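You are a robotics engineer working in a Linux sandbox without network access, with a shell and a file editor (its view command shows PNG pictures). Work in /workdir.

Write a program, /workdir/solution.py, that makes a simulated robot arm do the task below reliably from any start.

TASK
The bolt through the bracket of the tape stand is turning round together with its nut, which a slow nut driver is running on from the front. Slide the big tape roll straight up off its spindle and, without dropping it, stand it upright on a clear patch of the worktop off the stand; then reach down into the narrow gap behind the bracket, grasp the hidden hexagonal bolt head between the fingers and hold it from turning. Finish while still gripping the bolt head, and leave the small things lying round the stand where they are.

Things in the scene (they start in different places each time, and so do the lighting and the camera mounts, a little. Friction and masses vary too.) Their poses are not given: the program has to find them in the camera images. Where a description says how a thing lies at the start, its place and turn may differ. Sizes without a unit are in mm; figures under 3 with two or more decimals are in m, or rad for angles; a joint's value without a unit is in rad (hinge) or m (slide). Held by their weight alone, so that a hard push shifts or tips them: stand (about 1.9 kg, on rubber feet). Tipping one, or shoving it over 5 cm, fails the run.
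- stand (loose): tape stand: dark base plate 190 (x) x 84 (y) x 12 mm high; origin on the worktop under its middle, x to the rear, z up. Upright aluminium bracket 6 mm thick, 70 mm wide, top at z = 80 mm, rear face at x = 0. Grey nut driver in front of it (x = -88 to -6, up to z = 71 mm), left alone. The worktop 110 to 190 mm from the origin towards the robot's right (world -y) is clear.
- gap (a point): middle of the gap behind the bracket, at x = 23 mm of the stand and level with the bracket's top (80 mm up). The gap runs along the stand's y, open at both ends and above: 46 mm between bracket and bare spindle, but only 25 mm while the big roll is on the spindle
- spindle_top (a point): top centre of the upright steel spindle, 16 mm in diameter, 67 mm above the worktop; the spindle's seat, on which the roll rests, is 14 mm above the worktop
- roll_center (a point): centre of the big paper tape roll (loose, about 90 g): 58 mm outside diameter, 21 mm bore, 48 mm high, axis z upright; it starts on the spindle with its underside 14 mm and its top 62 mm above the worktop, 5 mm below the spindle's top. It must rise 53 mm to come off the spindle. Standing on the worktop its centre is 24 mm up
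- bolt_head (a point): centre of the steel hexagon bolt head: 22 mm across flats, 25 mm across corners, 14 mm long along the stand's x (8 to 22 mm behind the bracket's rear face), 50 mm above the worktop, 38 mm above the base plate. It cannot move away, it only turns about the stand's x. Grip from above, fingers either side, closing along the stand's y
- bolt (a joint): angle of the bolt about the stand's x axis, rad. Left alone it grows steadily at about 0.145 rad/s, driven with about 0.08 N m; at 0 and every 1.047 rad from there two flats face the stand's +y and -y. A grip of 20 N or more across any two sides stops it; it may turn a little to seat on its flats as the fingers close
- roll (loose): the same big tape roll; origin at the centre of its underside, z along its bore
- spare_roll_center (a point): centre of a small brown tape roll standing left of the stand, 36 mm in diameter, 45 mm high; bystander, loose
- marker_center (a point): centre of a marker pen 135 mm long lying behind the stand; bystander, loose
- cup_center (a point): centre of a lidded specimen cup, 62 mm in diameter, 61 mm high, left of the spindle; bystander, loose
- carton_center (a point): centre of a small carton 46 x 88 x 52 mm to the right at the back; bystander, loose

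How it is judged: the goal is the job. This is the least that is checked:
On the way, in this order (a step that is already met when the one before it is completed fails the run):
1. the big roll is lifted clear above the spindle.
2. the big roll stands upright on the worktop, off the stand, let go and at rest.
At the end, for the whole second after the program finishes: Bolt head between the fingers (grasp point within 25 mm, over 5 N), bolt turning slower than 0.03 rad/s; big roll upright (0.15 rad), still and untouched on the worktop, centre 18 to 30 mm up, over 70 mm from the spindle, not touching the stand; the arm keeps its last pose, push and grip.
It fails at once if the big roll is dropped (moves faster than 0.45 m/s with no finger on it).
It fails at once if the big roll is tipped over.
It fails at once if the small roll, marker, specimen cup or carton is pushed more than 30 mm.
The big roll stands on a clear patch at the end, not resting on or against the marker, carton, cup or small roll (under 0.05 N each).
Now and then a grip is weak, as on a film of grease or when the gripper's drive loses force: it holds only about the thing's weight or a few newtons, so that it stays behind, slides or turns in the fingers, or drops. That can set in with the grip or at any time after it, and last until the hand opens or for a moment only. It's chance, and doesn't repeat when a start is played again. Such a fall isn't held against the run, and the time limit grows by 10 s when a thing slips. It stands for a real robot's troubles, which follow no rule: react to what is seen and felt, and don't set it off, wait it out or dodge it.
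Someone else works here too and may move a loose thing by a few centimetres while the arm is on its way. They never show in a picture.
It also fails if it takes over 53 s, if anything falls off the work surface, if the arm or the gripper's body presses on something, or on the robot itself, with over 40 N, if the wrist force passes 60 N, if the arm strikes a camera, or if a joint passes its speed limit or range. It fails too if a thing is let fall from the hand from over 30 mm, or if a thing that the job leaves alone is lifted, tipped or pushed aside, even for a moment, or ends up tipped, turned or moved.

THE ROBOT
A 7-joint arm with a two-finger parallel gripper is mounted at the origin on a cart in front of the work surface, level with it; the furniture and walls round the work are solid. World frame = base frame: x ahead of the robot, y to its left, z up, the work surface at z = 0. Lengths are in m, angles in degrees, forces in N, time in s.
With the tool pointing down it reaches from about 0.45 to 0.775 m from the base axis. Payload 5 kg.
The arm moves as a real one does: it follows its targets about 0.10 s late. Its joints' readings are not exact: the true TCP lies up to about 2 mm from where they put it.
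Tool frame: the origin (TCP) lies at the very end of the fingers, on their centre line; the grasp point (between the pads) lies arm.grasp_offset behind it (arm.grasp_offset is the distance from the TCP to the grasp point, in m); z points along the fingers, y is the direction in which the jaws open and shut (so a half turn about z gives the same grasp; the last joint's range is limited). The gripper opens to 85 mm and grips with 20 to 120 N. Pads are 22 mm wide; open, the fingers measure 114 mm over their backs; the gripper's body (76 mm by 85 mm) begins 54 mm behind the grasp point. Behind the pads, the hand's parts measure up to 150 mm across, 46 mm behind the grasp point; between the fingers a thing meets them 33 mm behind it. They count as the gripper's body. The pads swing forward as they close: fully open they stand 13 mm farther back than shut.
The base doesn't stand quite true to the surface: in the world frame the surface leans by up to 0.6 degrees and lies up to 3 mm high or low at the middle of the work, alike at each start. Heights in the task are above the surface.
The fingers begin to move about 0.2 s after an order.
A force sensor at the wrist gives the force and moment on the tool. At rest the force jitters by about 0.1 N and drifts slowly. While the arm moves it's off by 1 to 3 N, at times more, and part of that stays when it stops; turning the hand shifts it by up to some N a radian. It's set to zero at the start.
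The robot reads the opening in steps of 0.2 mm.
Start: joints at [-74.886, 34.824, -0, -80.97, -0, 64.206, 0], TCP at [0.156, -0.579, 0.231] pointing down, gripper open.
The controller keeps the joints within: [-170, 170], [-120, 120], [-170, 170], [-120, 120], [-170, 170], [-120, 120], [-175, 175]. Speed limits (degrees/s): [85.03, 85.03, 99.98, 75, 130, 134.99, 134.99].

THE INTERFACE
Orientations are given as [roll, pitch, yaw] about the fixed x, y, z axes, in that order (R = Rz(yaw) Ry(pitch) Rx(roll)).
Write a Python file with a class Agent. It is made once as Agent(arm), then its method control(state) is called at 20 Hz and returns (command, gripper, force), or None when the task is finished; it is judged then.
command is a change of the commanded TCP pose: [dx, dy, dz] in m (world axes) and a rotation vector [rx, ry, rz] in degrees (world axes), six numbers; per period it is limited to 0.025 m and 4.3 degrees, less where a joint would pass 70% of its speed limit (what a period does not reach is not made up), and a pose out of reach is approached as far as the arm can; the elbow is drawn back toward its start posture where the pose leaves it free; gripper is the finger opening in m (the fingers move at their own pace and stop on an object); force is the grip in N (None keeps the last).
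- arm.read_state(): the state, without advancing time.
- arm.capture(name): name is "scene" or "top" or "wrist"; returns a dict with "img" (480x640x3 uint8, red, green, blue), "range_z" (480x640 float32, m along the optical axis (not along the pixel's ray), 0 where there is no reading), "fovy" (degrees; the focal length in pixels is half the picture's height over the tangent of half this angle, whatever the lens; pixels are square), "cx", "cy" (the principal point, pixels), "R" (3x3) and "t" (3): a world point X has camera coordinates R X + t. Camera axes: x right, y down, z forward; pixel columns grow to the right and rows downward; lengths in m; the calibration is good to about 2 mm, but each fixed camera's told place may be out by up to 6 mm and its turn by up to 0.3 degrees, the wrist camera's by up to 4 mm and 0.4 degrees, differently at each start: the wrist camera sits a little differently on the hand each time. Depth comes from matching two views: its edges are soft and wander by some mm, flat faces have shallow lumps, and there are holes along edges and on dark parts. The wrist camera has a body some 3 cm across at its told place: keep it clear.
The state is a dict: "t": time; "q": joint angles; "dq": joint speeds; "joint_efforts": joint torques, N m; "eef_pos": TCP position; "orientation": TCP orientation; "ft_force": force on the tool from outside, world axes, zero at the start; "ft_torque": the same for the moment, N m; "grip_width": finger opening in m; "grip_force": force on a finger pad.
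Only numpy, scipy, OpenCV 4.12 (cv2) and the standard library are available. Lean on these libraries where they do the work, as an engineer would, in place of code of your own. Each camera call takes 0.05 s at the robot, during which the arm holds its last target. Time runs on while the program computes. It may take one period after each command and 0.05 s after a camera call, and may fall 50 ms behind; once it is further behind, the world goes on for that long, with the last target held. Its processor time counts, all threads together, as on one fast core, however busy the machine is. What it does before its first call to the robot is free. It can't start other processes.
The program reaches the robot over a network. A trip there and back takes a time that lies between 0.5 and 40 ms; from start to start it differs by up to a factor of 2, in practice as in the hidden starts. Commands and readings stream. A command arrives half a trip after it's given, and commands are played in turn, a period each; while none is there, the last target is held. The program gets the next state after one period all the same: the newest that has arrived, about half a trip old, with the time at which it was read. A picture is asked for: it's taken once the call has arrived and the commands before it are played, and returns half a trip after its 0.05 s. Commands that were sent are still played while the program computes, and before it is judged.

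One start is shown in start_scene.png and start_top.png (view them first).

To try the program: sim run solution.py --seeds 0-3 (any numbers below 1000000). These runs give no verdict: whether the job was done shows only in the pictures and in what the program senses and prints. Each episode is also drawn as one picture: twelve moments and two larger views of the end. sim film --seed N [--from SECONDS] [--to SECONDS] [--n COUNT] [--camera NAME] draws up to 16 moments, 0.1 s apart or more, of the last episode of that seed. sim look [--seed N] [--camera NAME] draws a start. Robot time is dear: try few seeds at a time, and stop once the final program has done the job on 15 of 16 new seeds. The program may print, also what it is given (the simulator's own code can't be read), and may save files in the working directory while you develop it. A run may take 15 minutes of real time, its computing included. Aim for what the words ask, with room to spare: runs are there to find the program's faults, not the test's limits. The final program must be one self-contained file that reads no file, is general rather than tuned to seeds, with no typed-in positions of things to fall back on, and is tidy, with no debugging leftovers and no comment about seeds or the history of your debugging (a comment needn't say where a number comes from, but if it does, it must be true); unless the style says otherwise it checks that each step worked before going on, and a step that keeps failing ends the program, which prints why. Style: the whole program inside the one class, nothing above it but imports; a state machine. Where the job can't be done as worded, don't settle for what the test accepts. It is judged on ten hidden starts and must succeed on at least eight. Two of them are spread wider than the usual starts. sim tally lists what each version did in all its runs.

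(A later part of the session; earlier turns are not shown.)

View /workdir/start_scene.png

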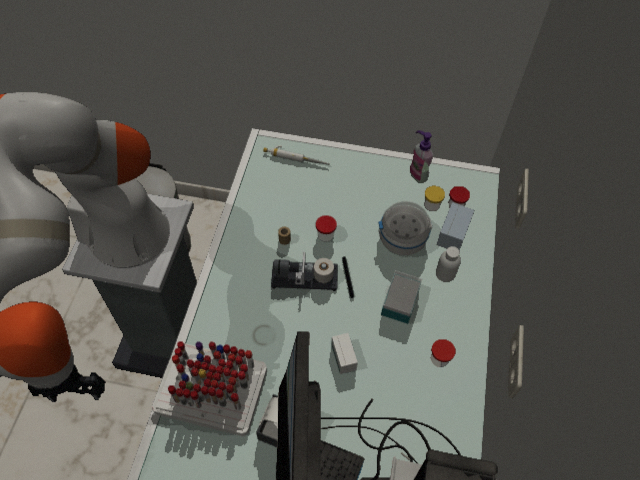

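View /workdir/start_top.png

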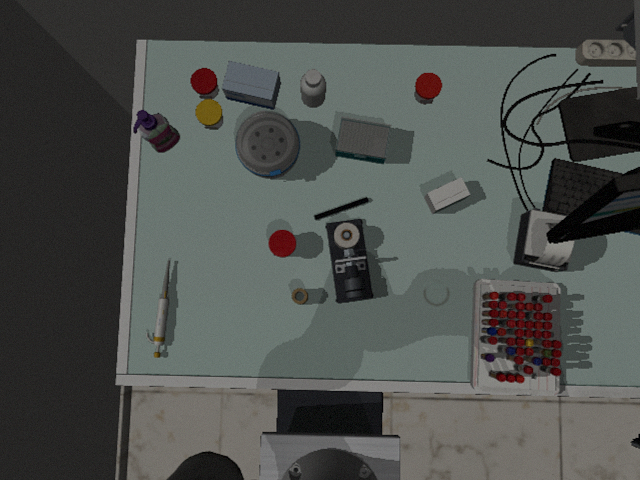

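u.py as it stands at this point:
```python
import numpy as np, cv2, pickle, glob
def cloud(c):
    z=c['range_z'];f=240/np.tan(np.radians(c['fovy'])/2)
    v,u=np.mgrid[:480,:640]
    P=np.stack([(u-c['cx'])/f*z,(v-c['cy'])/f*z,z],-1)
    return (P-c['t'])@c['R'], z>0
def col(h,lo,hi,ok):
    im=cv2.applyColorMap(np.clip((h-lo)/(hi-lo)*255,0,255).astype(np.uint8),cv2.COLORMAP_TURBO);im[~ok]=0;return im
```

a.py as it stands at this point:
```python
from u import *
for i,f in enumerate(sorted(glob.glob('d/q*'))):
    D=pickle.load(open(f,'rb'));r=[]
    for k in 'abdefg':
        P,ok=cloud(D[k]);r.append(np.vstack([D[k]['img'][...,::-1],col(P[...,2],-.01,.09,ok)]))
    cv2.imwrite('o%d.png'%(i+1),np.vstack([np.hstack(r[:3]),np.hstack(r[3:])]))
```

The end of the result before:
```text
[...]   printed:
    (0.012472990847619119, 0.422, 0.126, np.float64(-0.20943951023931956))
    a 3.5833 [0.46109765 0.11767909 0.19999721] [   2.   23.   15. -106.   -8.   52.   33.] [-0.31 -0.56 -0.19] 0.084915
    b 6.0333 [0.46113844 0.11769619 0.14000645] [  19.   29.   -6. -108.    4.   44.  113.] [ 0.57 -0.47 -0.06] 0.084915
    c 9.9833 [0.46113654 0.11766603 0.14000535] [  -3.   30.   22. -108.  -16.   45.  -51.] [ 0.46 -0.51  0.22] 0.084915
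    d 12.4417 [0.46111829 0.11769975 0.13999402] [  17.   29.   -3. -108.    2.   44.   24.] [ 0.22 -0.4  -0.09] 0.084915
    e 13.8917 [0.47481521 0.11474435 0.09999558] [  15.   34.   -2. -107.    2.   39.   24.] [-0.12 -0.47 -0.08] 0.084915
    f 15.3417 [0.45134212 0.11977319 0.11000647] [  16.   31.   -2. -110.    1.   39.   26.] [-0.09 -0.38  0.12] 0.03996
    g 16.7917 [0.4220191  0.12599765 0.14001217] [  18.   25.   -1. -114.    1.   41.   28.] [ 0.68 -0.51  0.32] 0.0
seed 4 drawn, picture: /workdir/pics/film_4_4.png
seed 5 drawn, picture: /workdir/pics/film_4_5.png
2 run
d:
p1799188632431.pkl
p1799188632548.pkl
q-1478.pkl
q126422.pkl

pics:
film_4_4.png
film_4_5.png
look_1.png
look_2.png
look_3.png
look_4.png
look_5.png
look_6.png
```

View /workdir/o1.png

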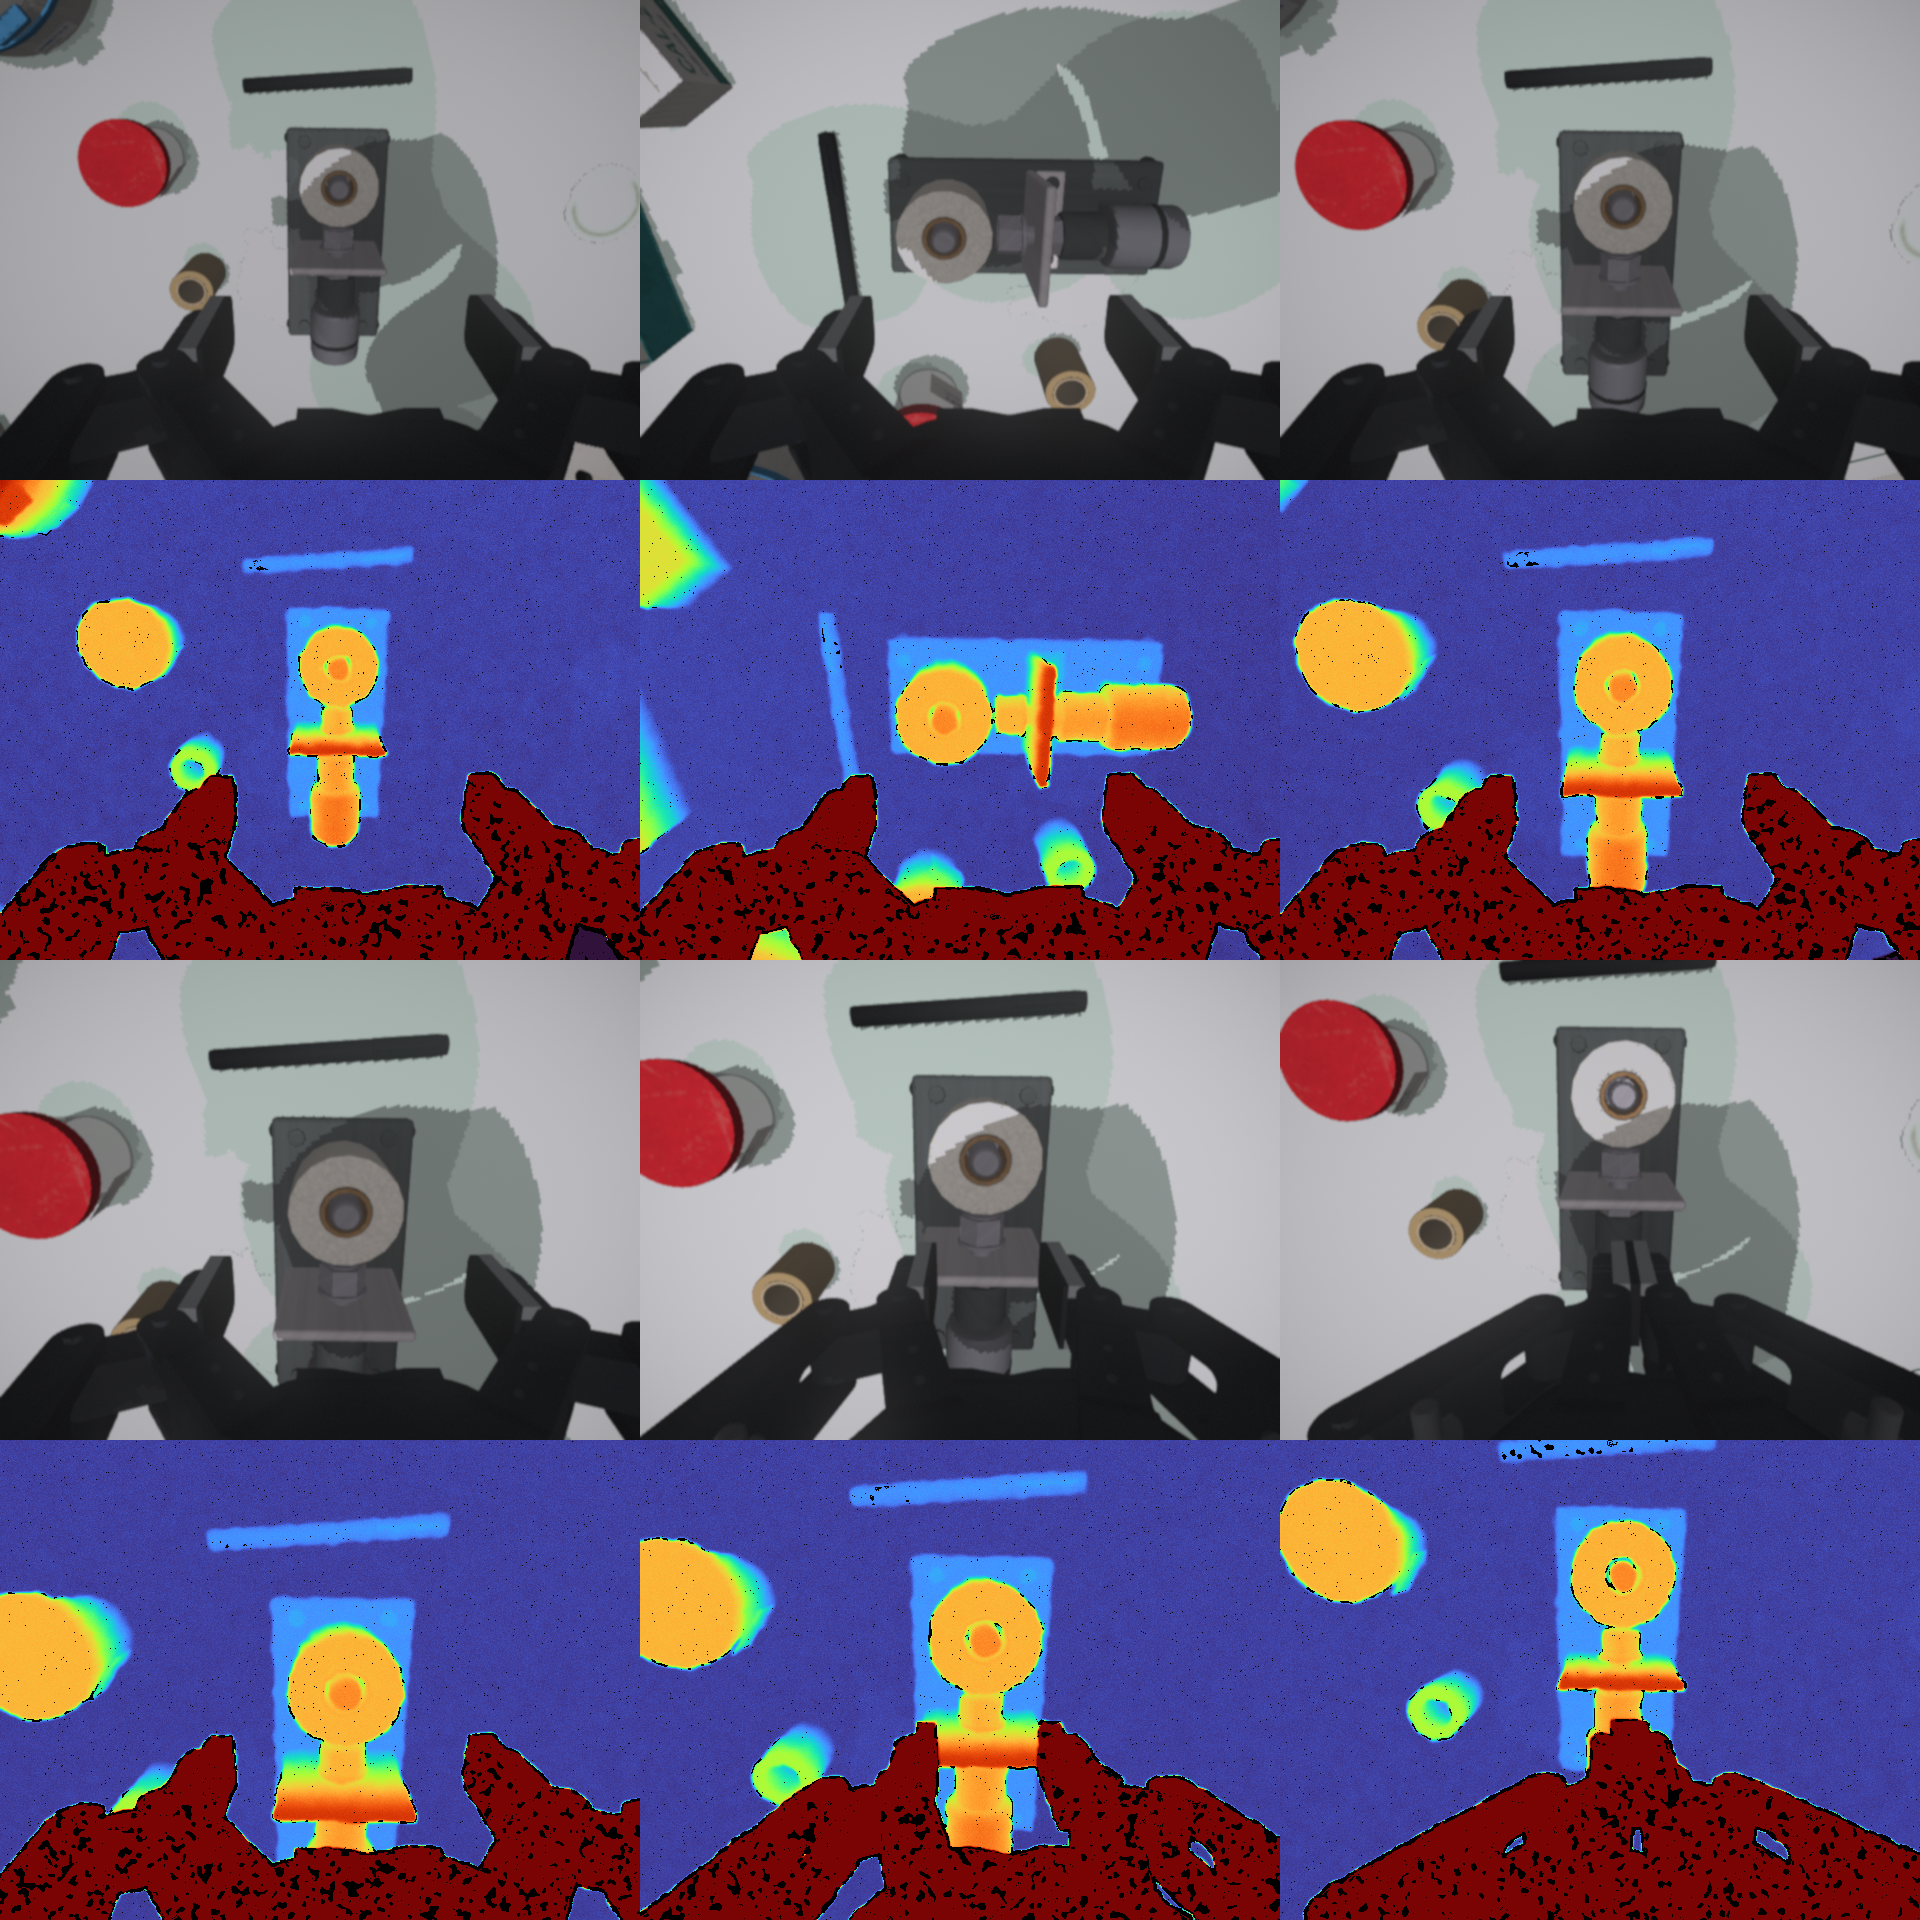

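```bash
cd /workdir; cat > a.py <<'E'
from u import *
from scipy.spatial.transform import Rotation as Ro
from scipy import ndimage, optimize
np.set_printoptions(precision=2,suppress=True,linewidth=200)
out=[]
for i,f in enumerate(sorted(glob.glob('d/q*'))):
    D=pickle.load(open(f,'rb'));g=D['e']['st']['eef_pos'][:2];row=[]
    for k in 'abcdefg':
        c=D[k];P,ok=cloud(c);P=P[ok];st=c['st'];Rt=Ro.from_euler('xyz',st['orientation'],degrees=True).as_matrix()
        T=P[abs(P[:,2])<.012]
        for tol in(.004,.002,.002):
            A=np.c_[T[:,:2]-g,np.ones(len(T))];pl=np.linalg.lstsq(A,T[:,2],rcond=None)[0];r=A@pl-T[:,2];T=T[abs(r)<tol]
        h=P[:,2]-np.c_[P[:,:2]-g,np.ones(len(P))]@pl
        m=(np.linalg.norm(P[:,:2]-g,axis=1)<.04)&(abs(h-.062)<.003);Q=P[m,:2];cc=Q.mean(0)
        for _ in range(3):
            d=Q-cc;r=np.hypot(*d.T);b=((np.arctan2(d[:,1],d[:,0])+np.pi)/2/np.pi*60).astype(int)%60
            E=Q[[p[0] for p in ndimage.maximum_position(r,b,np.unique(b))]]
            s=optimize.least_squares(lambda v:np.hypot(*(E-v[:2]).T)-v[2],[*cc,.029],loss='cauchy',f_scale=.0005,x_scale=.001,gtol=1e-14).x;cc=s[:2]
        B=P[(np.linalg.norm(P[:,:2]-g,axis=1)<.08)&(abs(h-.08)<.003),:2];v=np.linalg.eigh(np.cov(B.T))[1][:,0];v*=np.sign(v[0])
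        print(k,'plane',np.degrees(pl[:2]),pl[2:]*1e3,'roll',s*1e3,np.median(h[m]).round(4),'br',B.mean(0)*1e3,np.degrees(np.arctan2(v[1],v[0])).round(2),'cam',(-c['R'].T@c['t']-st['eef_pos'])@Rt*1e3)
        if k in'afg':
            L=(P-st['eef_pos'])@Rt;L=L[L[:,2]<.01]*1e3
            im=np.zeros((900,640,3),np.uint8)
            for z in range(0,900,40):im[z]=40
            for z in range(0,640,40):im[:,z]=40
            for a,b,o in((1,2,400),(0,2,840)):
                u=(L[:,a]*4+320).astype(int);w=(L[:,b]*4+o).astype(int);m=(u>=0)&(u<640)&(w>=0)&(w<900);im[w[m],u[m]]=255;cv2.circle(im,(320,o),3,(0,0,255))
            row.append(im)
            for z in range(-70,0,7):
                m=(L[:,2]>z)&(L[:,2]<z+7)
                if m.sum()>20:print('    z',z,[np.percentile(L[m&(L[:,1]*s>0),0],[50,80,95]) for s in(1,-1) if (m&(L[:,1]*s>0)).any()],np.percentile(L[m,1],[3,97]).mean().round(2))
    out.append(np.hstack(row))
cv2.imwrite('o1.png',np.vstack(out))
E
python3 a.py
```

View /workdir/o1.png

View /workdir/pics/film_4_5.png

```text
a plane [ 0.08 -0.04] [-3.32] roll [580.77 -24.04  26.97] 0.0614 br [527.59  -5.3 ] -19.14 cam [  71.38   -8.81 -143.84]
    z -70 [array([ 3.77, 10.06, 13.47]), array([ 3.87, 12.6 , 13.44])] -2.03
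    z -63 [array([12.53, 13.33, 14.13]), array([11.1 , 12.89, 13.9 ])] -0.43
    z -56 [array([11.01, 13.12, 14.23]), array([10.59, 12.7 , 13.62])] 0.53
    z -49 [array([ 9.51, 11.74, 12.25]), array([10.26, 11.73, 12.12])] -0.45
    z -42 [array([ 7.84, 11.71, 12.22]), array([ 7.87, 11.44, 11.88])] -3.1
    z -35 [array([ 7.1 , 11.74, 12.32]), array([ 7.61, 11.38, 11.76])] 0.65
    z -28 [array([ 5.82, 11.74, 12.28]), array([ 7.47, 11.35, 11.83])] 1.4
    z -21 [array([ 3.21, 11.3 , 12.18]), array([ 4.73, 10.73, 11.49])] 4.95
    z -14 [array([0.41, 8.24, 9.68]), array([0.49, 7.2 , 9.03])] -3.67
    z -7 [array([-6.07,  2.03,  5.18]), array([-4.64,  1.77,  5.  ])] -6.31
b plane [ 0.16 -0.07] [-3.39] roll [577.96 -23.39  27.71] 0.0614 br [523.99  -7.08] -18.73 cam [  71.39   -8.82 -143.84]
c plane [ 0.08 -0.11] [-3.54] roll [581.05 -21.39  27.78] 0.0614 br [528.41  -1.14] -17.8 cam [  71.4    -8.84 -143.83]
d plane [ 0.03 -0.05] [-3.45] roll [580.15 -23.88  27.51] 0.0615 br [526.79  -5.5 ] -18.89 cam [  71.37   -8.8  -143.81]
e plane [ 0.02 -0.03] [-3.6] roll [579.87 -23.55  28.09] 0.0615 br [526.9   -5.24] -19.03 cam [  71.37   -8.85 -143.83]
f plane [ 0.04 -0.02] [-3.54] roll [579.91 -23.3   27.72] 0.0615 br [526.4   -7.03] -19.16 cam [  71.39   -8.83 -143.83]
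    z -70 [array([12.8 , 17.43, 18.21]), array([12.46, 16.64, 18.11])] 0.63
    z -63 [array([ 3.82, 12.92, 13.67]), array([ 2.27, 12.55, 13.24])] 1.29
    z -56 [array([ 9.44, 13.11, 14.14]), array([ 6.97, 12.55, 13.32])] 1.39
    z -49 [array([12.5 , 13.3 , 14.34]), array([12.2 , 13.11, 14.23])] 2.89
    z -42 [array([ 5.9 , 11.09, 12.29]), array([ 9.69, 11.89, 12.8 ])] 5.36
    z -35 [array([ 8.62, 11.67, 12.15]), array([10.29, 11.61, 11.95])] 4.33
    z -28 [array([ 7.92, 11.72, 12.19]), array([ 8.13, 11.36, 11.74])] 12.53
    z -21 [array([ 7.52, 11.36, 11.91]), array([ 7.7 , 11.3 , 11.63])] 0.88
    z -14 [array([ 6.99, 11.06, 11.44]), array([ 7.73, 11.25, 11.55])] -3.31
    z -7 [array([ 3.97,  9.83, 11.16]), array([ 4.97, 10.34, 11.22])] -9.55
g plane [ 0.04 -0.02] [-3.38] roll [579.75 -23.29  27.51] 0.0615 br [526.64  -4.76] -18.93 cam [  71.38   -8.82 -143.83]
    z -70 [array([12.72, 17.05, 18.12]), array([12.39, 13.54, 17.94])] 0.66
    z -63 [array([12.09, 13.22, 13.96]), array([11.92, 12.97, 14.38])] 1.0
    z -56 [array([12.15, 13.01, 13.58]), array([ 7.49, 12.74, 13.34])] 1.38
    z -49 [array([11.44, 12.97, 14.  ]), array([12.55, 13.26, 14.17])] 2.22
    z -42 [array([ 6.33, 11.4 , 13.08]), array([11.04, 12.64, 13.45])] 6.3
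    z -35 [array([11.33, 11.77, 12.11]), array([11.15, 11.56, 11.85])] 3.0
    z -28 [array([11.37, 12.06, 12.33]), array([ 8.08, 11.57, 11.9 ])] 11.19
    z -21 [array([10.75, 11.9 , 12.28]), array([ 7.72, 11.53, 11.97])] 5.24
    z -14 [array([10.64, 12.01, 12.36]), array([ 7.97, 11.83, 12.29])] 0.35
    z -7 [array([10.51, 11.76, 11.99]), array([ 7.42, 11.55, 11.92])] 18.6
a plane [ 0.26 -0.1 ] [-1.83] roll [484.01 109.46  27.14] 0.0614 br [429.38 120.3 ] -9.41 cam [  71.4    -8.82 -143.83]
    z -70 [array([ 5.86, 13.84, 14.96]), array([ 6.38, 14.66, 15.57])] -1.85
    z -63 [array([14.1 , 14.8 , 15.62]), array([14.43, 15.12, 16.15])] -0.71
    z -56 [array([11.25, 13.66, 14.58]), array([12.29, 14.28, 15.17])] -1.0
    z -49 [array([ 8.69, 13.51, 13.99]), array([11.12, 13.46, 13.85])] -6.34
    z -42 [array([ 9.2 , 13.39, 13.89]), array([10.34, 13.65, 14.08])] 0.61
    z -35 [array([ 7.69, 13.06, 13.67]), array([ 9.76, 13.68, 14.17])] 1.58
    z -28 [array([ 7.57, 13.17, 13.9 ]), array([ 8.98, 13.36, 13.74])] 1.52
    z -21 [array([ 4.85, 11.11, 13.6 ]), array([ 7.53, 12.84, 13.43])] 2.93
    z -14 [array([ 1.48,  8.49, 10.97]), array([ 2.84,  9.32, 10.45])] 5.94
    z -7 [array([-3.8 ,  2.1 ,  8.22]), array([3.83, 5.8 , 6.99])] -2.2
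b plane [ 0.1  -0.11] [-1.9] roll [477.8  109.89  27.81] 0.0614 br [423.11 117.26] -12.94 cam [  71.4    -8.83 -143.82]
c plane [0.29 0.07] [-1.96] roll [484.02 115.79  27.8 ] 0.0615 br [429.52 128.92] -7.83 cam [  71.39   -8.84 -143.81]
d plane [ 0.23 -0.13] [-1.92] roll [483.24 109.77  27.75] 0.0615 br [428.57 119.94] -9.57 cam [  71.39   -8.81 -143.82]
e plane [ 0.21 -0.11] [-2.05] roll [483.4  110.37  27.99] 0.0615 br [428.51 118.95] -9.28 cam [  71.39   -8.84 -143.82]
f plane [ 0.24 -0.11] [-1.91] roll [483.15 110.36  27.82] 0.0615 br [428.66 119.75] -9.7 cam [  71.39   -8.83 -143.82]
    z -70 [array([14.05, 15.38, 19.67]), array([14.32, 15.42, 19.66])] 1.68
    z -63 [array([ 4.11, 14.18, 15.03]), array([ 3.73, 14.49, 15.21])] 2.52
    z -56 [array([14.05, 14.86, 15.82]), array([ 9.67, 14.81, 15.66])] 2.41
    z -49 [array([12.75, 15.05, 16.17]), array([14.27, 15.37, 16.27])] 4.07
    z -42 [array([ 7.2 , 12.98, 13.92]), array([12.16, 13.93, 14.47])] 9.85
    z -35 [array([10.  , 13.58, 14.19]), array([13.06, 13.87, 14.24])] 10.4
    z -28 [array([ 9.55, 13.53, 13.94]), array([10.58, 13.84, 14.16])] -1.81
    z -21 [array([ 9.61, 13.32, 13.87]), array([10.25, 13.36, 13.73])] 4.02
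    z -14 [array([ 7.54, 13.11, 13.86]), array([11.46, 13.37, 13.65])] 3.5
    z -7 [array([ 1.63,  8.63, 12.67]), array([ 4.24, 11.28, 12.61])] 5.22
g plane [ 0.25 -0.11] [-1.7] roll [482.98 110.42  27.62] 0.0615 br [428.13 120.38] -9.61 cam [  71.38   -8.83 -143.8 ]
    z -70 [array([14.43, 18.47, 19.78]), array([14.51, 18.52, 19.76])] 1.78
    z -63 [array([13.53, 14.75, 15.36]), array([ 7.68, 14.6 , 15.28])] 2.33
    z -56 [array([14.15, 14.77, 15.57]), array([12.82, 14.86, 15.61])] 1.72
    z -49 [array([10.04, 14.86, 15.84]), array([14.41, 15.27, 16.16])] 3.89
    z -42 [array([ 8.82, 13.3 , 14.18]), array([13.87, 14.55, 15.02])] 4.23
    z -35 [array([13.54, 13.96, 14.27]), array([13.1 , 13.82, 14.08])] 9.62
    z -28 [array([13.34, 13.94, 14.27]), array([10.08, 13.56, 13.92])] 3.18
    z -21 [array([13.17, 13.9 , 14.26]), array([ 9.97, 13.44, 13.85])] 3.26
    z -14 [array([13.13, 13.67, 13.99]), array([12.85, 13.72, 14.07])] 8.15
    z -7 [array([ 8.46, 12.46, 13.28]), array([ 8.55, 12.58, 13.63])] -12.76
```

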